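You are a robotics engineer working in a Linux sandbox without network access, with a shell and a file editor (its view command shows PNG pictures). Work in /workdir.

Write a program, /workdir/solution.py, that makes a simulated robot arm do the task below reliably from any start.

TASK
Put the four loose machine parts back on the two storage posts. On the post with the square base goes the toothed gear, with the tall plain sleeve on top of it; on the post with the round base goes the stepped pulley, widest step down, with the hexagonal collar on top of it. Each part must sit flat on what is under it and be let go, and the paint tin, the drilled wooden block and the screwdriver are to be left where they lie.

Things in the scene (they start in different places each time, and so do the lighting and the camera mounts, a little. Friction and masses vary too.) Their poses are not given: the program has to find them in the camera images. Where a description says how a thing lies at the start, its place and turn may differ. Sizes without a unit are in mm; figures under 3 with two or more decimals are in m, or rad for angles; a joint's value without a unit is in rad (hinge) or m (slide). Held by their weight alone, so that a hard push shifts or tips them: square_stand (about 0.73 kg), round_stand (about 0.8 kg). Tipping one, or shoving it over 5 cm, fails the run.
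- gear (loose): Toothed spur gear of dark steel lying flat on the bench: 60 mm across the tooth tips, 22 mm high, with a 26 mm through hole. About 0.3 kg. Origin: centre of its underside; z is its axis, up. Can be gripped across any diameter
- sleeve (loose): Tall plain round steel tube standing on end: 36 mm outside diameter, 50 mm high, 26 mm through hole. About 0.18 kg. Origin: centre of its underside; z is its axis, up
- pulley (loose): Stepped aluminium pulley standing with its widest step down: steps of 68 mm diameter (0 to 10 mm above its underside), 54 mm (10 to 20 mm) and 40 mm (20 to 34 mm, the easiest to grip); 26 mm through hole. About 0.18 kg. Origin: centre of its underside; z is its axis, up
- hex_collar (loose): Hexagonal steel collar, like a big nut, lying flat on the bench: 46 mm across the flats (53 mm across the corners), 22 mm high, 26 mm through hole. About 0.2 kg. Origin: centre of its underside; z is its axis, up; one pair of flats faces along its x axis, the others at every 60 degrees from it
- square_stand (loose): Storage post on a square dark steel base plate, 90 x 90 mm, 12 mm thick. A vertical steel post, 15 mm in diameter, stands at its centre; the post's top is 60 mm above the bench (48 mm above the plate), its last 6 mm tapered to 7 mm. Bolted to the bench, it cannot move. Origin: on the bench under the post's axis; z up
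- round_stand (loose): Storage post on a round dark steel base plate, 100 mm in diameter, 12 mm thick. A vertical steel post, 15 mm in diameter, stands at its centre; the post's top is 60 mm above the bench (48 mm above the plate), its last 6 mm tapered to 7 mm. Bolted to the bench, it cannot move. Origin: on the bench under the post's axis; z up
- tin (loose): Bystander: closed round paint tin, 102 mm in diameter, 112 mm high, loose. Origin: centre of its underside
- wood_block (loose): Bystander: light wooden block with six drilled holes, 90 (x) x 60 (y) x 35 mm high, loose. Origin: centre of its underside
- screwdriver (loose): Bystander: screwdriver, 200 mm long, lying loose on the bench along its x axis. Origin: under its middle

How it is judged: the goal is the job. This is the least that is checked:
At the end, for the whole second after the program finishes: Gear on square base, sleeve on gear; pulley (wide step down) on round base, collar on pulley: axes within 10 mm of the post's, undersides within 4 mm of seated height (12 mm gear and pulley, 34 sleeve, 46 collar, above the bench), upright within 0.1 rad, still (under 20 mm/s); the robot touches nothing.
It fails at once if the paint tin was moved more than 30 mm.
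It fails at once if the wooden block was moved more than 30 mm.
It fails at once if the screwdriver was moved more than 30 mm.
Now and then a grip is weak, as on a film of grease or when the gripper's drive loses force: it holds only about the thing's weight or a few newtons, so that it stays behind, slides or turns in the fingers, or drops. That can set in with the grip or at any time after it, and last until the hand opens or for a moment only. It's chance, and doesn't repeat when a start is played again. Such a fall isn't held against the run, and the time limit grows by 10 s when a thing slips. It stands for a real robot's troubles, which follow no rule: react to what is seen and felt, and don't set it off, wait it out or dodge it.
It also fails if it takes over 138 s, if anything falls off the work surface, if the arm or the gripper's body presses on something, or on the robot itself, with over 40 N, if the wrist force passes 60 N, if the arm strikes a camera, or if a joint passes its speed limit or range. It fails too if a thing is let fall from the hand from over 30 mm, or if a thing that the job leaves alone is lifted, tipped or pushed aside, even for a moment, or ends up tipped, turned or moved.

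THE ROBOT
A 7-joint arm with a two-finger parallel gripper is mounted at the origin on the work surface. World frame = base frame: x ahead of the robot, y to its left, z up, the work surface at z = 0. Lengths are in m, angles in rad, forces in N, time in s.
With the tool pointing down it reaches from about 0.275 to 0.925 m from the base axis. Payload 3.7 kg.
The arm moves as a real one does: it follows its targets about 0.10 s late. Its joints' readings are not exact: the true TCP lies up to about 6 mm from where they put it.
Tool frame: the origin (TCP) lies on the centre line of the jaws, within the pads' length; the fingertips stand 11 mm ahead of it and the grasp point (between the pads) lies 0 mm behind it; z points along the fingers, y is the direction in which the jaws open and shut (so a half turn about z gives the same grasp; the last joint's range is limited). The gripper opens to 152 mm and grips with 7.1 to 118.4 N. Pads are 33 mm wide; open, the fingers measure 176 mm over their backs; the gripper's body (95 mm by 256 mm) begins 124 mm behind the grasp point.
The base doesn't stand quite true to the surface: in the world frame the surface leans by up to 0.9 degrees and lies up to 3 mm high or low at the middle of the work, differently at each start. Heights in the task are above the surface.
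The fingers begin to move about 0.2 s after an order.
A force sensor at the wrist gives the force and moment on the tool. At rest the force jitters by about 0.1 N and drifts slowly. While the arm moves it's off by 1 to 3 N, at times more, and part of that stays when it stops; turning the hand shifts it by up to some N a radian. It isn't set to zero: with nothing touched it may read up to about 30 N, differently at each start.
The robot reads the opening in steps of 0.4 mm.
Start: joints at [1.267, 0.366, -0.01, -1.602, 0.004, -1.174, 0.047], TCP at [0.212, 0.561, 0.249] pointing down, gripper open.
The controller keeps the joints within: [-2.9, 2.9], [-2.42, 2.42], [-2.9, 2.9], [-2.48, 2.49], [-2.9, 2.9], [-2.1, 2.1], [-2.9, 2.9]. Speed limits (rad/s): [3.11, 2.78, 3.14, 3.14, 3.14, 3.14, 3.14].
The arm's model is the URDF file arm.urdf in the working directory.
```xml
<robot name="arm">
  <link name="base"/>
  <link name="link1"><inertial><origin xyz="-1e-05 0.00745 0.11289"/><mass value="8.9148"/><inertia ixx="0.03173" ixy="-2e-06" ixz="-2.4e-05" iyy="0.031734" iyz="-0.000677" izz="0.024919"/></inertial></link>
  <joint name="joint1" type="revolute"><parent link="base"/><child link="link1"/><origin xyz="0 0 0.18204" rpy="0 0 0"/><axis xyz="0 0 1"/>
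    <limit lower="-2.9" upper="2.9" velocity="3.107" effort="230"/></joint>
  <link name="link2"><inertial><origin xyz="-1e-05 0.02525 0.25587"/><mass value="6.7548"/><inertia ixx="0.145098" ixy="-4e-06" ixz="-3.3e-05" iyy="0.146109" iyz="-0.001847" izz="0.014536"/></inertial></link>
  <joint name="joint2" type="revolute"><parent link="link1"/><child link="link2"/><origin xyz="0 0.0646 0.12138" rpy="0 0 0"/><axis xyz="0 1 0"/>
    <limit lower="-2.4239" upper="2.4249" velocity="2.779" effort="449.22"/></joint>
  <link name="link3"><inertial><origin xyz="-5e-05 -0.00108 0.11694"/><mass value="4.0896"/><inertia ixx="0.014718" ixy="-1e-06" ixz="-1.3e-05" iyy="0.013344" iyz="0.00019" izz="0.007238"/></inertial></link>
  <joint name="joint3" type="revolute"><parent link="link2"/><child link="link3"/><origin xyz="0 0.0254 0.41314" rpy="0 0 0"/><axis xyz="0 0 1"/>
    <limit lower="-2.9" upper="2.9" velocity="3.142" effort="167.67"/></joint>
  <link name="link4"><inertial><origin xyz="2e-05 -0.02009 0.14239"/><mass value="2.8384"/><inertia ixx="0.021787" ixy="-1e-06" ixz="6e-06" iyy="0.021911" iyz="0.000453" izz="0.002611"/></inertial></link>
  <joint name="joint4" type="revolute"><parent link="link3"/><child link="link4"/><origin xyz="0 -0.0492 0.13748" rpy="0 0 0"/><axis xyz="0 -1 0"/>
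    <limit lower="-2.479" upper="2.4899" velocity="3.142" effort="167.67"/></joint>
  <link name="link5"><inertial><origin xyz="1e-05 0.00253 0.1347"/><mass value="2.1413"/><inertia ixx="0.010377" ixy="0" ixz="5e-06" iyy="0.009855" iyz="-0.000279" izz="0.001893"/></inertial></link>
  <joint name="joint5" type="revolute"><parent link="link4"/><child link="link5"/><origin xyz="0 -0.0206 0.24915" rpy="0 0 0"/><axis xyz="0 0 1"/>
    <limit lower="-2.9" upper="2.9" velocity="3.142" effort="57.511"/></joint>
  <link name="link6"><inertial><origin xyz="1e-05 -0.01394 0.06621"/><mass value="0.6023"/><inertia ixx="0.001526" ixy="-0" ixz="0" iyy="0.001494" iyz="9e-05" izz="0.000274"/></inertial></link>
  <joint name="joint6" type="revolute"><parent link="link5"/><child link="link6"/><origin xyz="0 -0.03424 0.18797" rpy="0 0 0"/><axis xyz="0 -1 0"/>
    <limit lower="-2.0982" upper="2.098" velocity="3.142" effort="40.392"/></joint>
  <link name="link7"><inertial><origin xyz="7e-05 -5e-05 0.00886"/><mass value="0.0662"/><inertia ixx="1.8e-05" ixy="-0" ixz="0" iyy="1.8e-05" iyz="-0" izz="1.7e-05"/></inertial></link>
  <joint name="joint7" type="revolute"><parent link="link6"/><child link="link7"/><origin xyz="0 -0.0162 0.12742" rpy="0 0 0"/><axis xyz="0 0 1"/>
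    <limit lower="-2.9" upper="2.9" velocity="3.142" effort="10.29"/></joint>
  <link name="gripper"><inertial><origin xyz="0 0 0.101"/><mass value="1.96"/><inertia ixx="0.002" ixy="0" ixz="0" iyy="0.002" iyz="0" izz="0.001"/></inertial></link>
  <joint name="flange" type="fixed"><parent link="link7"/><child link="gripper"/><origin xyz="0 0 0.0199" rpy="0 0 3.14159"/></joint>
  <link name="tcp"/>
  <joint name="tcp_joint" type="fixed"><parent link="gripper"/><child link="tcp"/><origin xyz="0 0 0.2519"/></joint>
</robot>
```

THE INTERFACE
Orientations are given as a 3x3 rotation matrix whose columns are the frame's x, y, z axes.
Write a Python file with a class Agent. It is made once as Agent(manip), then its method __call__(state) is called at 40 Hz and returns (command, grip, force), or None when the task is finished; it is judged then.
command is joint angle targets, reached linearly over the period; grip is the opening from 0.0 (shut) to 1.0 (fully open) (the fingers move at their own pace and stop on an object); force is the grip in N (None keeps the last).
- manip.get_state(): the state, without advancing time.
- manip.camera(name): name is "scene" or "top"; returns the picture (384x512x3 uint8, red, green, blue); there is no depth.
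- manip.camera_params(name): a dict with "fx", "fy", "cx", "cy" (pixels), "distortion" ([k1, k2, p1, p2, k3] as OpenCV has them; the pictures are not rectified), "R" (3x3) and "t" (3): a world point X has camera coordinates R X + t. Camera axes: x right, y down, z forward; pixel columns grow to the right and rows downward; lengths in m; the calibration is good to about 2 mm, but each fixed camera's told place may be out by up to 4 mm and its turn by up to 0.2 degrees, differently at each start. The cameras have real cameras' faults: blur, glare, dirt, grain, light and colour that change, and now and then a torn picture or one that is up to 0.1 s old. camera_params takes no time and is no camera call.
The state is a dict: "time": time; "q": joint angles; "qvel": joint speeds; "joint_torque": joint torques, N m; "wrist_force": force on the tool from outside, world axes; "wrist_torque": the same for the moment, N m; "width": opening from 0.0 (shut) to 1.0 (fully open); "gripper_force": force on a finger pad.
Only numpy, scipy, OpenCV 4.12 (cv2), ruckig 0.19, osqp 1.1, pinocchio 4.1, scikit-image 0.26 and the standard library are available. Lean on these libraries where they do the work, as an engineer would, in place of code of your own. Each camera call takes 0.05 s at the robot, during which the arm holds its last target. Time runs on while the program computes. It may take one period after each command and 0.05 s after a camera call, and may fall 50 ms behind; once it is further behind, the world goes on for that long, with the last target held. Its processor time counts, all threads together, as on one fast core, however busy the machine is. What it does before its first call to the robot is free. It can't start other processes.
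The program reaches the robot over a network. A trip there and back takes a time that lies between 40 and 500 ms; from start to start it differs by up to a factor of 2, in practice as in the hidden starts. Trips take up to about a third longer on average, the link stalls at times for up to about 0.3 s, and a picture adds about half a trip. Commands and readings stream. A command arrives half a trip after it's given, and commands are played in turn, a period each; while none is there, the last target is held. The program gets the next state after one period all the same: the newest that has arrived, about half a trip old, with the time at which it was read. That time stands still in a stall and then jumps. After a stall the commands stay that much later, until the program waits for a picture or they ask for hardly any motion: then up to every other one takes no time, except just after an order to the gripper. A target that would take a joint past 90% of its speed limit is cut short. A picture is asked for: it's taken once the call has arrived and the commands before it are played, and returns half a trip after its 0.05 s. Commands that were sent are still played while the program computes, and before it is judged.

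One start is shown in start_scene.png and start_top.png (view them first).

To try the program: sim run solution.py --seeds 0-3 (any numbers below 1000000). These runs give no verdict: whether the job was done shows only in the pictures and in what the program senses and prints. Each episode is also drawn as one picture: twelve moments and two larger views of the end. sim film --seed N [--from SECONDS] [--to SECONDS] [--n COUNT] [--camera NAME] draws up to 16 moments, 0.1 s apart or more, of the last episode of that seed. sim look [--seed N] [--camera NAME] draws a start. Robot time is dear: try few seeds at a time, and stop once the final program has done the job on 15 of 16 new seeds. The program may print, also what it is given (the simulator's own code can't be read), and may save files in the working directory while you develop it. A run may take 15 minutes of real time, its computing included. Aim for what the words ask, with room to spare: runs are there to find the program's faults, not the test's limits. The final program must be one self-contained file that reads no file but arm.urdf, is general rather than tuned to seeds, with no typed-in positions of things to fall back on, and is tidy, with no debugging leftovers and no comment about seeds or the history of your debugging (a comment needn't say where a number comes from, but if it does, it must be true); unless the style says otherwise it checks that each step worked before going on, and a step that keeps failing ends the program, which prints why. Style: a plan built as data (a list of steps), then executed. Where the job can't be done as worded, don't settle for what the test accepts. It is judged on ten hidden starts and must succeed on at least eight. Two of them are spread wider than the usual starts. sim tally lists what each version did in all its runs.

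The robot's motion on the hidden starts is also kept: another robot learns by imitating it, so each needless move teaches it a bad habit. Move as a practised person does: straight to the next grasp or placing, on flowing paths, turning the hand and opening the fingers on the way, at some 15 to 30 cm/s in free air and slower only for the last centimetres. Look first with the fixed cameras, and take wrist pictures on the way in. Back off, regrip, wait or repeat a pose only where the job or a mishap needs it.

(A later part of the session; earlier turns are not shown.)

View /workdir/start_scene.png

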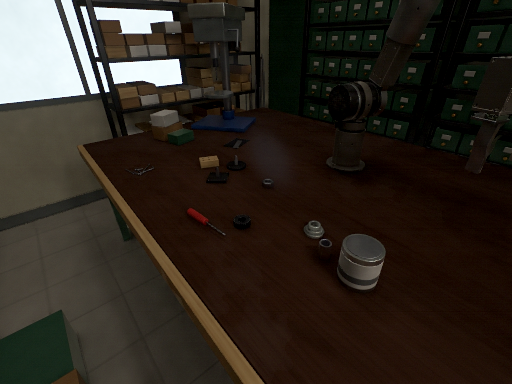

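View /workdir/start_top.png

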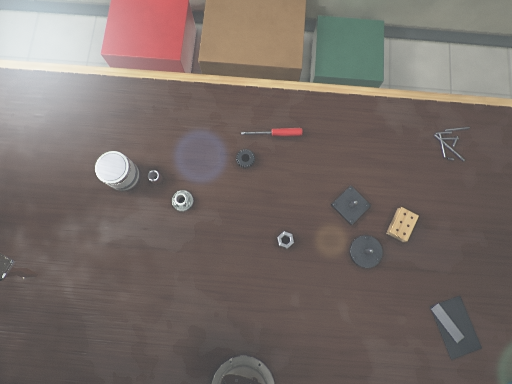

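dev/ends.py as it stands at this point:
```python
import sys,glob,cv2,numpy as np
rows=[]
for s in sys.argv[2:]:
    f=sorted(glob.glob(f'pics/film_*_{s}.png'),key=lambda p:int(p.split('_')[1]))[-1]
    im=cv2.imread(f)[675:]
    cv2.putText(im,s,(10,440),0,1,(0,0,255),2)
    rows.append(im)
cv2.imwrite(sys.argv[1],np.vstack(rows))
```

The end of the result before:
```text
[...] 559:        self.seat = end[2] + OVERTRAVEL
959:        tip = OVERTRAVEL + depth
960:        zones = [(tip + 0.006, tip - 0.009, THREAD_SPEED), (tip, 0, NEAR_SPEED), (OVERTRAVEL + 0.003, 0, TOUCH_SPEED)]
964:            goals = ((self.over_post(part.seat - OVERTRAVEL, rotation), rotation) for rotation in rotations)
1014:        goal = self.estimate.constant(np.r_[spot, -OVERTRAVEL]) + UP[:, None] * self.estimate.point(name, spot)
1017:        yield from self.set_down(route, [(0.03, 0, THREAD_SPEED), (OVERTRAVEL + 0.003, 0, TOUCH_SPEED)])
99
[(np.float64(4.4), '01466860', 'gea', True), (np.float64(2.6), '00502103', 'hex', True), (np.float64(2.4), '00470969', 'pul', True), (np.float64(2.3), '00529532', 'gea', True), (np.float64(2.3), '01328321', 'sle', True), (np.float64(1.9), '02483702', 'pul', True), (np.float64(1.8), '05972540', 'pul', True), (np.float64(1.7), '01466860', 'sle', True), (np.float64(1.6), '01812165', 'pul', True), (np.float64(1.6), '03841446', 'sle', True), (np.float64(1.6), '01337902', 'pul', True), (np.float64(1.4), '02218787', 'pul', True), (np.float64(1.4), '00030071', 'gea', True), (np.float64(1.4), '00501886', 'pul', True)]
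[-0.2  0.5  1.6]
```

```bash
cd /workdir && python3 dev/mock.py "range(12)" | tail -4; sim run solution.py --seeds 200-205 | grep -v drawn
```

```text
 [22.22 12.14  0.69  1.4   0.05]
 [24.6  17.75  1.06  1.52  0.07]
 [26.13 35.11  1.74  2.38  0.11]
 [26.5  38.6   1.86  2.73  0.12]]
seed 200: ran (31.18 s, 0.88 s of it while the program computed)
  peaks (forces smoothed over 0.04 s; joint_speed as a share of its limit): {'wrist_N': 19.42, 'joint_speed': 0.2}
  printed:
    23.3 s, place hex_collar: it slipped out of the fingers
    All four parts are on their posts.
seed 201: ran (31.47 s, 0.43 s of it while the program computed)
  peaks (forces smoothed over 0.04 s; joint_speed as a share of its limit): {'wrist_N': 19.09, 'joint_speed': 0.22}
  printed:
    All four parts are on their posts.
seed 202: ran (38.55 s, 1.36 s of it while the program computed)
  peaks (forces smoothed over 0.04 s; joint_speed as a share of its limit): {'wrist_N': 17.25, 'joint_speed': 0.23}
  printed:
    19.1 s, place hex_collar: it slipped out of the fingers
    All four parts are on their posts.
seed 203: ran (29.92 s, 0.42 s of it while the program computed)
  peaks (forces smoothed over 0.04 s; joint_speed as a share of its limit): {'wrist_N': 20.73, 'joint_speed': 0.23}
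  printed:
    All four parts are on their posts.
seed 204: ran (32.83 s, 0.86 s of it while the program computed)
  peaks (forces smoothed over 0.04 s; joint_speed as a share of its limit): {'wrist_N': 19.04, 'joint_speed': 0.23}
  printed:
    12.1 s, place gear: it slipped out of the fingers
    All four parts are on their posts.
seed 205: ran (31.57 s, 0.64 s of it while the program computed)
  peaks (forces smoothed over 0.04 s; joint_speed as a share of its limit): {'wrist_N': 19.36, 'joint_speed': 0.22}
  printed:
    All four parts are on their posts.
6 run
```

```bash
cd /workdir && python3 dev/ends.py data/ends_a.png 200 201 202; python3 dev/ends.py data/ends_b.png 203 204 205; sim tally | tail -1
```

View /workdir/data/ends_a.png

View /workdir/data/ends_b.png

```text
version 12, solution.py as it stands: 6 runs, on seeds 200-205; peak wrist force 21 N, highest fall 0 mm, largest shift of a thing to be left alone 0 mm
```

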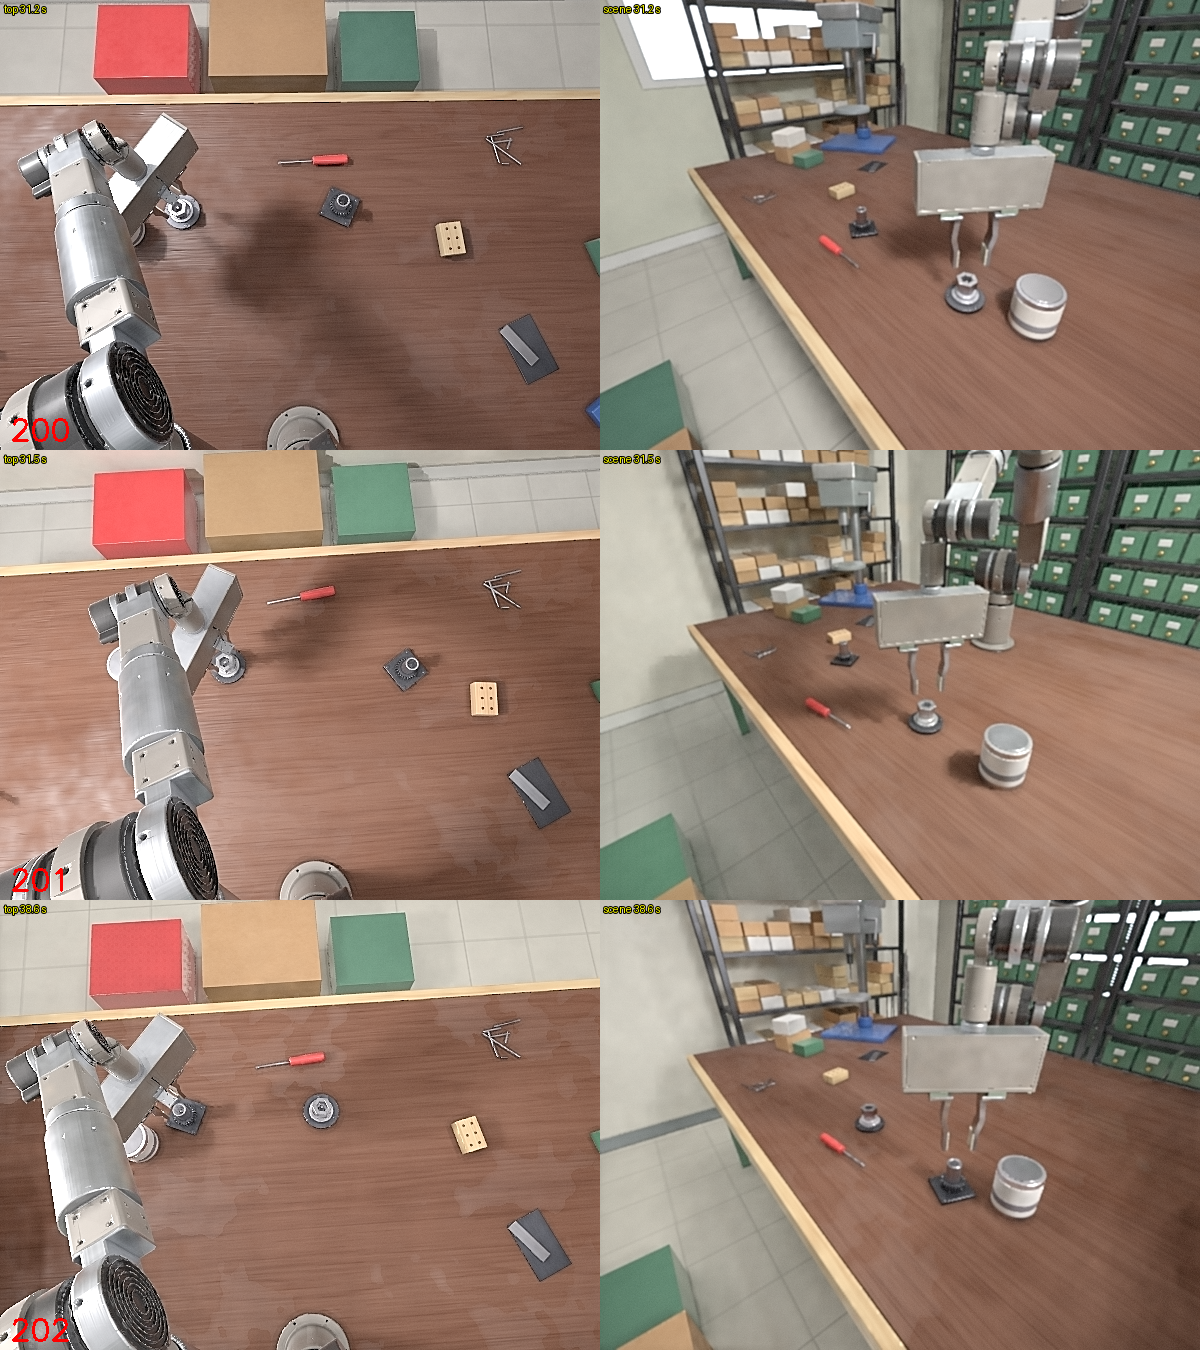

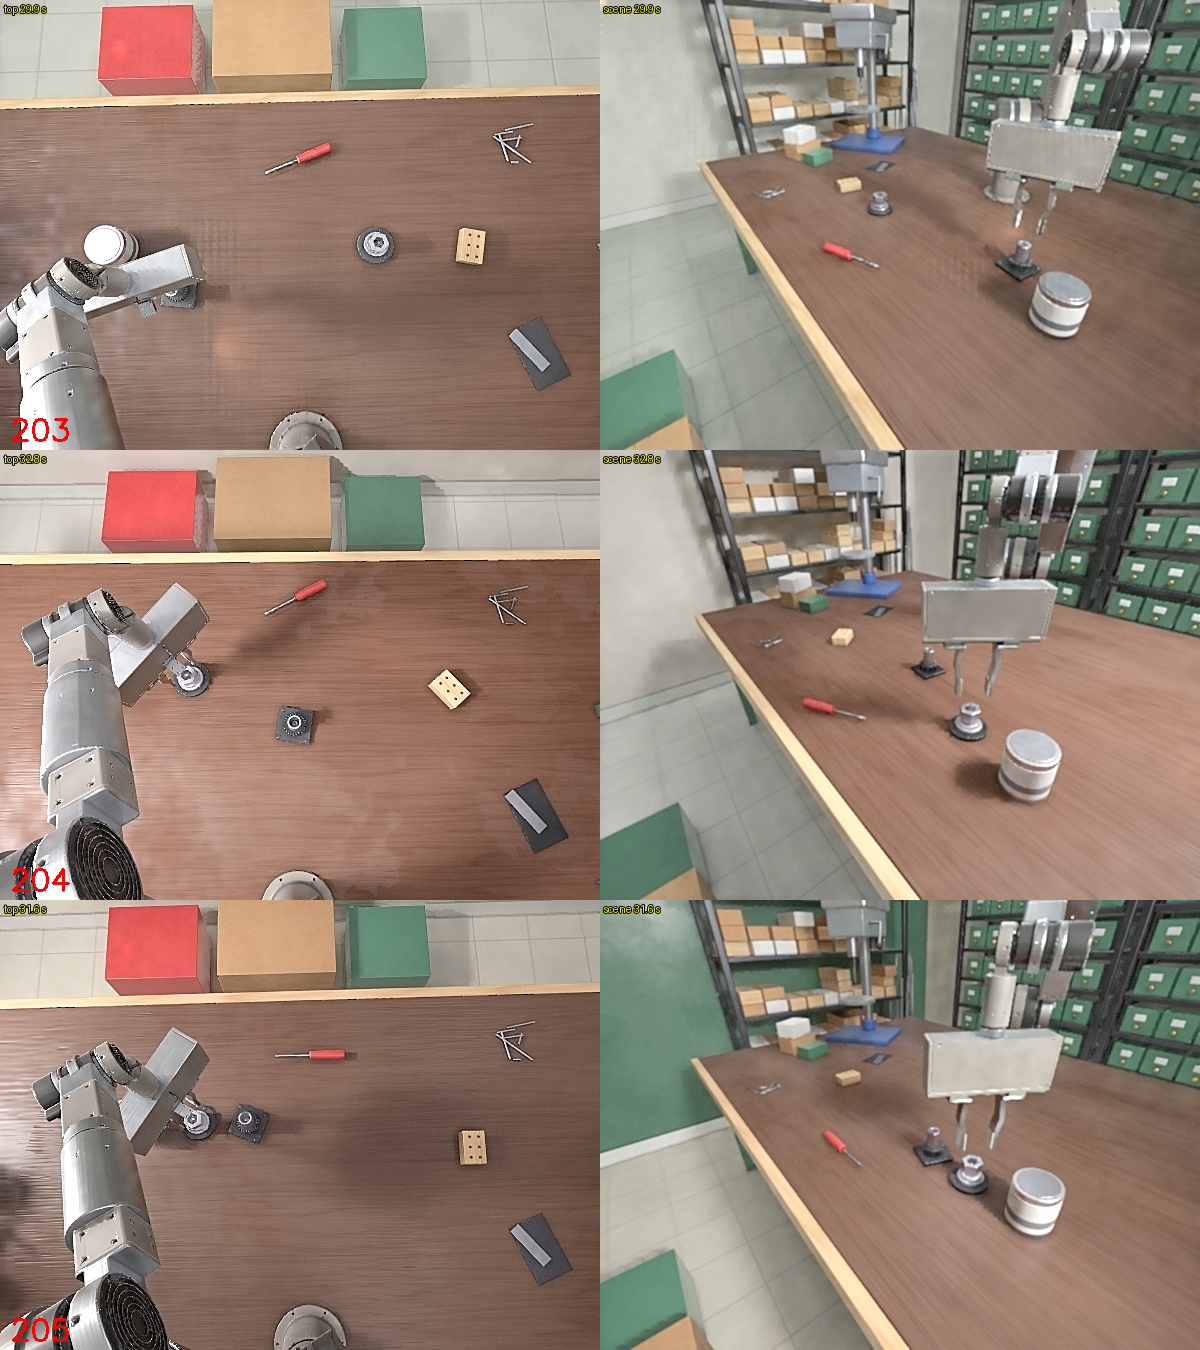

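```bash
cd /workdir && sim run solution.py --seeds 206-210 | grep -v drawn; python3 dev/ends.py data/ends_a.png 206 207 208; python3 dev/ends.py data/ends_b.png 209 210; sim tally | tail -1
```

View /workdir/data/ends_a.png

View /workdir/data/ends_b.png

```text
seed 206: ran (35.57 s, 0.63 s of it while the program computed)
  peaks (forces smoothed over 0.04 s; joint_speed as a share of its limit): {'wrist_N': 21.44, 'joint_speed': 0.19}
  printed:
    26.7 s, place sleeve: it slipped out of the fingers
    All four parts are on their posts.
seed 207: ran (35.85 s, 1.2 s of it while the program computed)
  peaks (forces smoothed over 0.04 s; joint_speed as a share of its limit): {'wrist_N': 21.15, 'joint_speed': 0.24}
  printed:
    11.7 s, place pulley: it slipped out of the fingers
    27.1 s, place sleeve: it slipped out of the fingers
    All four parts are on their posts.
seed 208: ran (33.13 s, 0.56 s of it while the program computed)
  peaks (forces smoothed over 0.04 s; joint_speed as a share of its limit): {'wrist_N': 19.46, 'joint_speed': 0.22}
  printed:
    10.9 s, place gear: it slipped out of the fingers
    All four parts are on their posts.
seed 209: ran (29.51 s, 0.84 s of it while the program computed)
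  peaks (forces smoothed over 0.04 s; joint_speed as a share of its limit): {'wrist_N': 17.28, 'joint_speed': 0.23}
  printed:
    All four parts are on their posts.
seed 210: ran (30.47 s, 1.01 s of it while the program computed)
  peaks (forces smoothed over 0.04 s; joint_speed as a share of its limit): {'wrist_N': 19.35, 'joint_speed': 0.2}
  printed:
    All four parts are on their posts.
5 run
version 12, solution.py as it stands: 11 runs, on seeds 200-210; peak wrist force 21 N, highest fall 0 mm, largest shift of a thing to be left alone 0 mm
```

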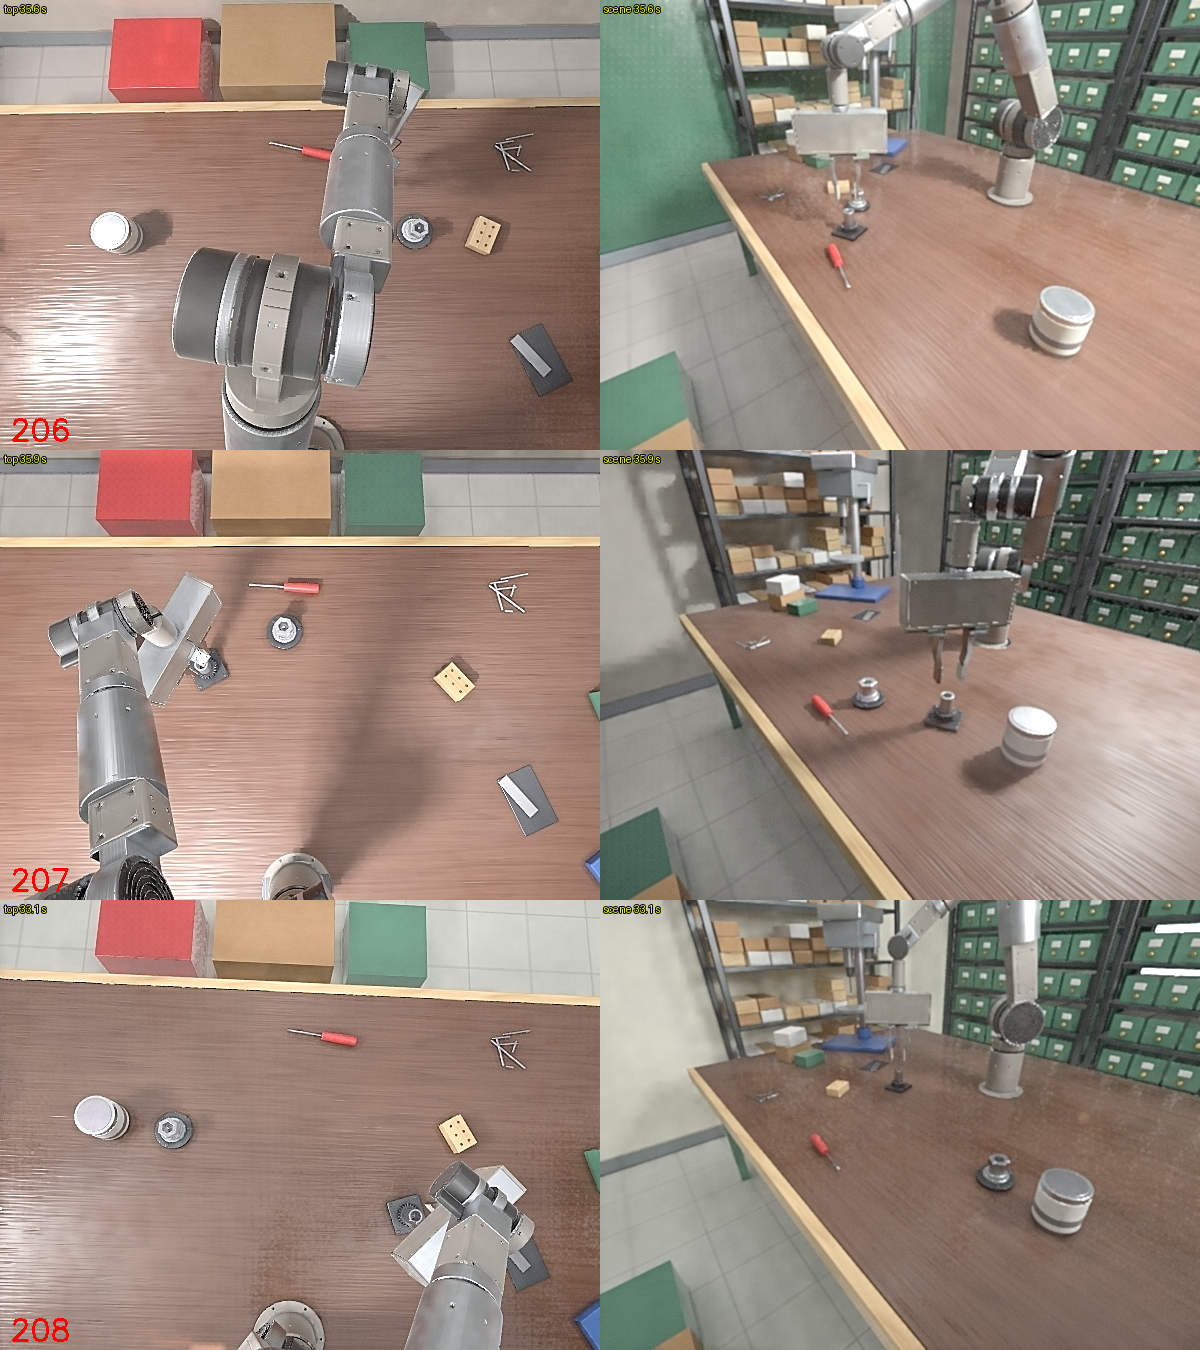

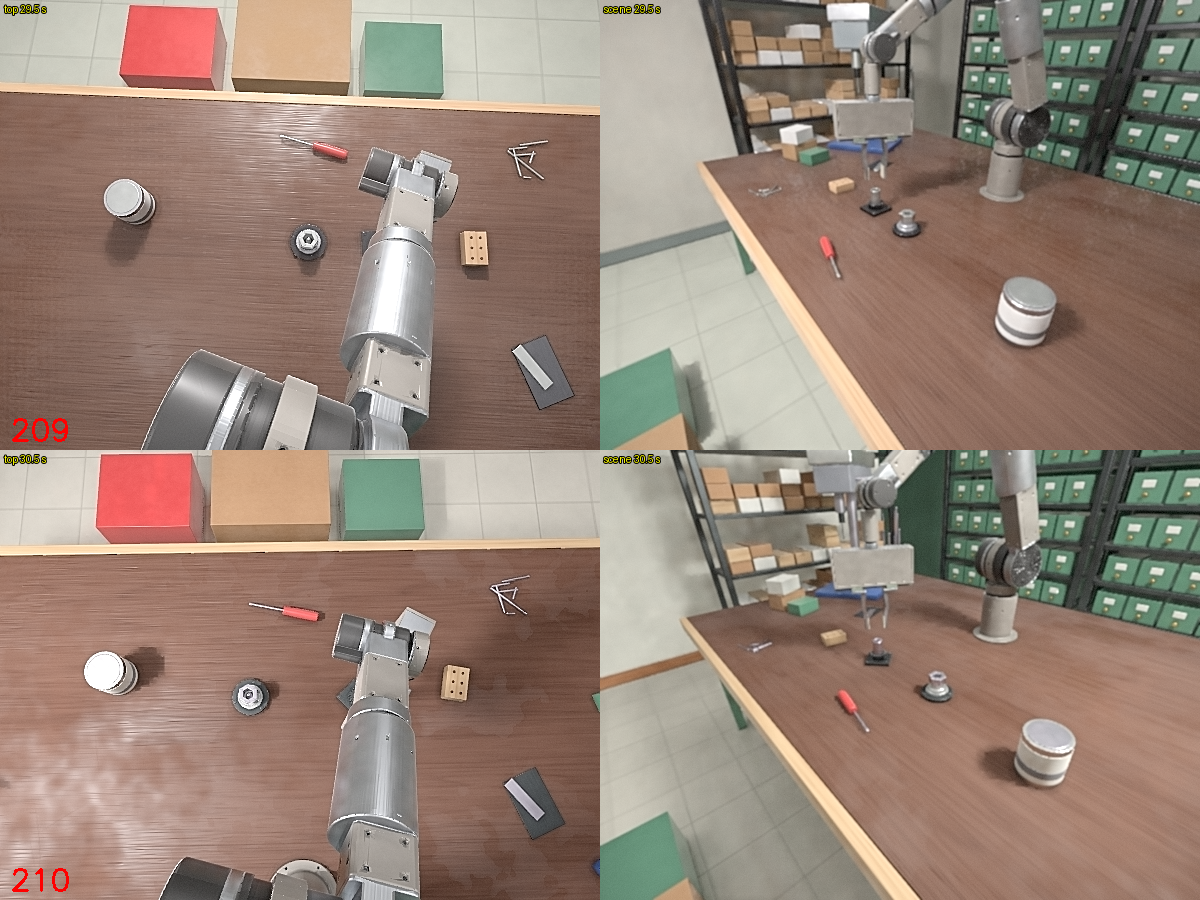

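```bash
cd /workdir && sim run solution.py --seeds 211-215 | grep -v drawn; python3 dev/ends.py data/ends_a.png 211 212 213; python3 dev/ends.py data/ends_b.png 214 215; sim tally | tail -4
```

View /workdir/data/ends_a.png

View /workdir/data/ends_b.png

```text
seed 211: ran (38.36 s, 0.53 s of it while the program computed)
  peaks (forces smoothed over 0.04 s; joint_speed as a share of its limit): {'wrist_N': 20.71, 'joint_speed': 0.22}
  printed:
    13.8 s, place pulley: it slipped out of the fingers
    29.7 s, place sleeve: it slipped out of the fingers
    All four parts are on their posts.
seed 212: ran (31.52 s, 0.72 s of it while the program computed)
  peaks (forces smoothed over 0.04 s; joint_speed as a share of its limit): {'wrist_N': 20.83, 'joint_speed': 0.21}
  printed:
    All four parts are on their posts.
seed 213: ran (38.64 s, 0.57 s of it while the program computed)
  peaks (forces smoothed over 0.04 s; joint_speed as a share of its limit): {'wrist_N': 20.88, 'joint_speed': 0.22}
  printed:
    11.9 s, place pulley: it slipped out of the fingers
    23.5 s, place sleeve: it slipped out of the fingers
    All four parts are on their posts.
seed 214: ran (31.06 s, 0.62 s of it while the program computed)
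  peaks (forces smoothed over 0.04 s; joint_speed as a share of its limit): {'wrist_N': 18.49, 'joint_speed': 0.22}
  printed:
    All four parts are on their posts.
seed 215: ran (29.36 s, 0.46 s of it while the program computed)
  peaks (forces smoothed over 0.04 s; joint_speed as a share of its limit): {'wrist_N': 18.48, 'joint_speed': 0.19}
  printed:
    All four parts are on their posts.
5 run
version 9, dev/dbg.py: 1 runs, on seeds 17; peak wrist force 22 N, highest fall 1 mm, largest shift of a thing to be left alone 0 mm
version 10, solution.py: 10 runs, on seeds 100-109; peak wrist force 20 N, highest fall 0 mm, largest shift of a thing to be left alone 0 mm
version 11, dev/dbg.py: 5 runs, on seeds 108-112; peak wrist force 21 N, highest fall 5 mm, largest shift of a thing to be left alone 0 mm
version 12, solution.py as it stands: 16 runs, on seeds 200-215; peak wrist force 21 N, highest fall 0 mm, largest shift of a thing to be left alone 0 mm
```

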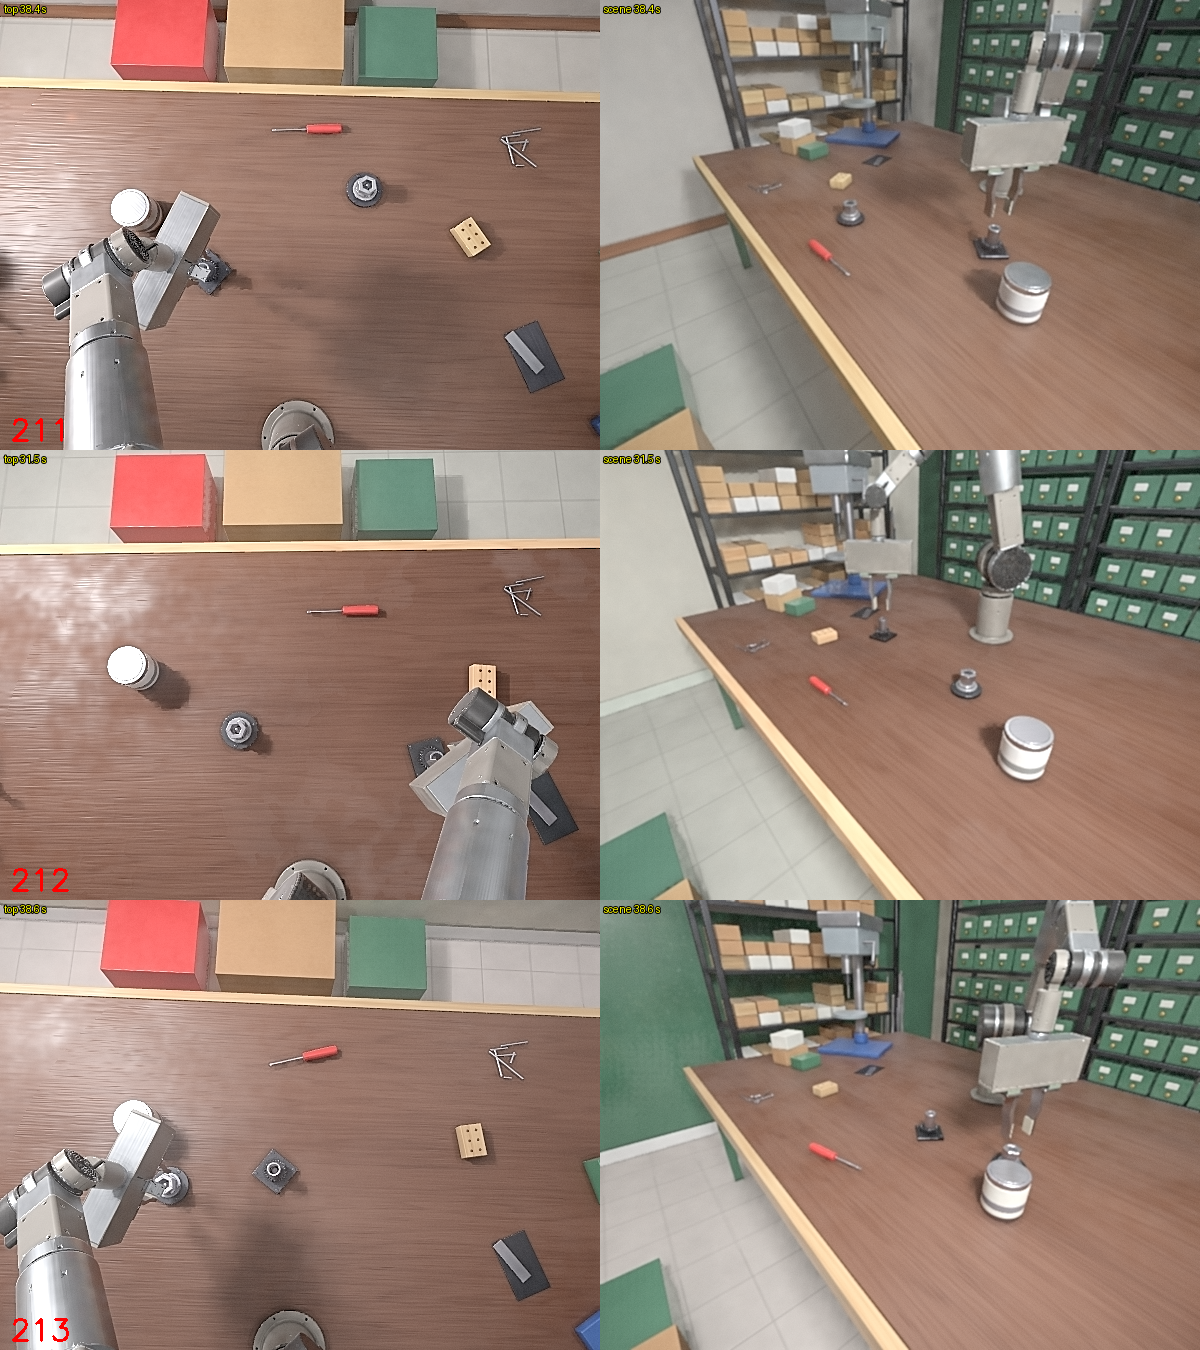

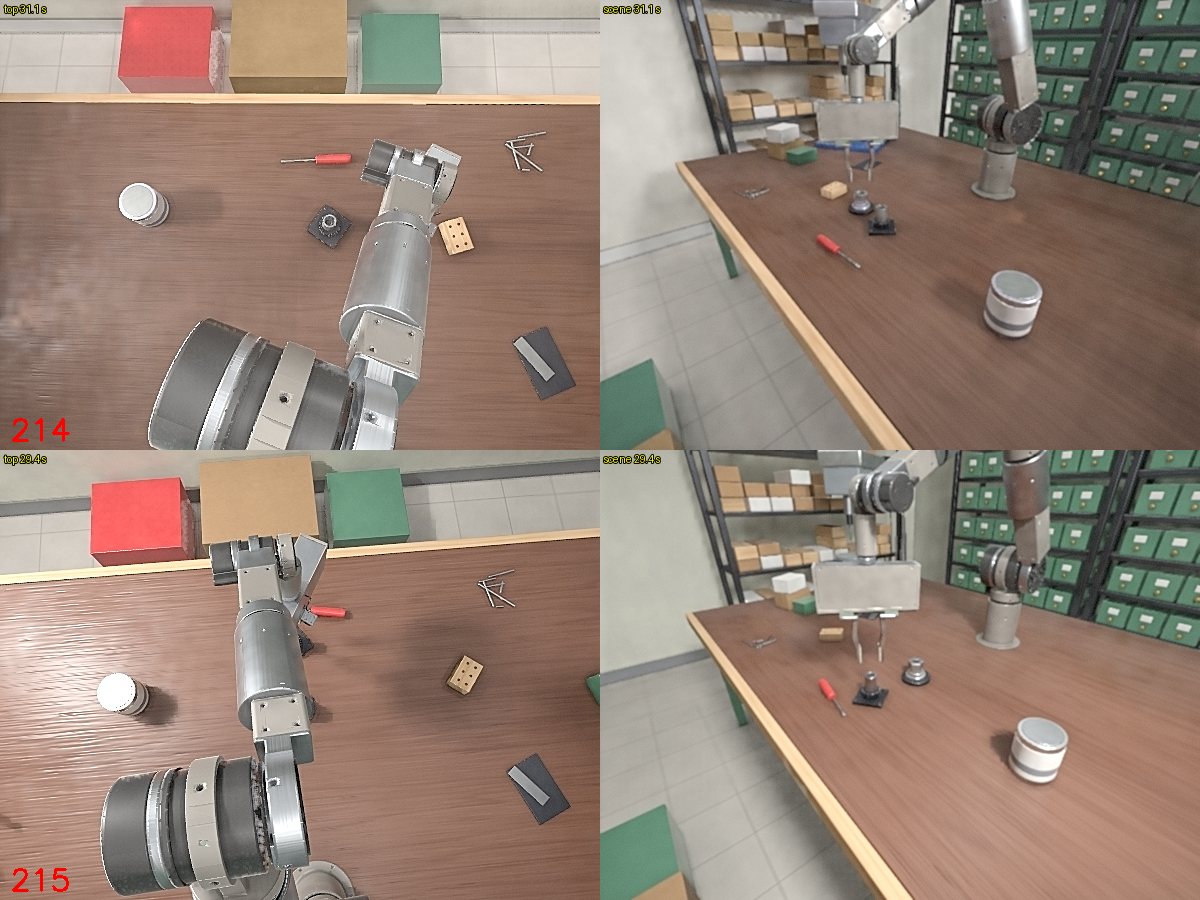

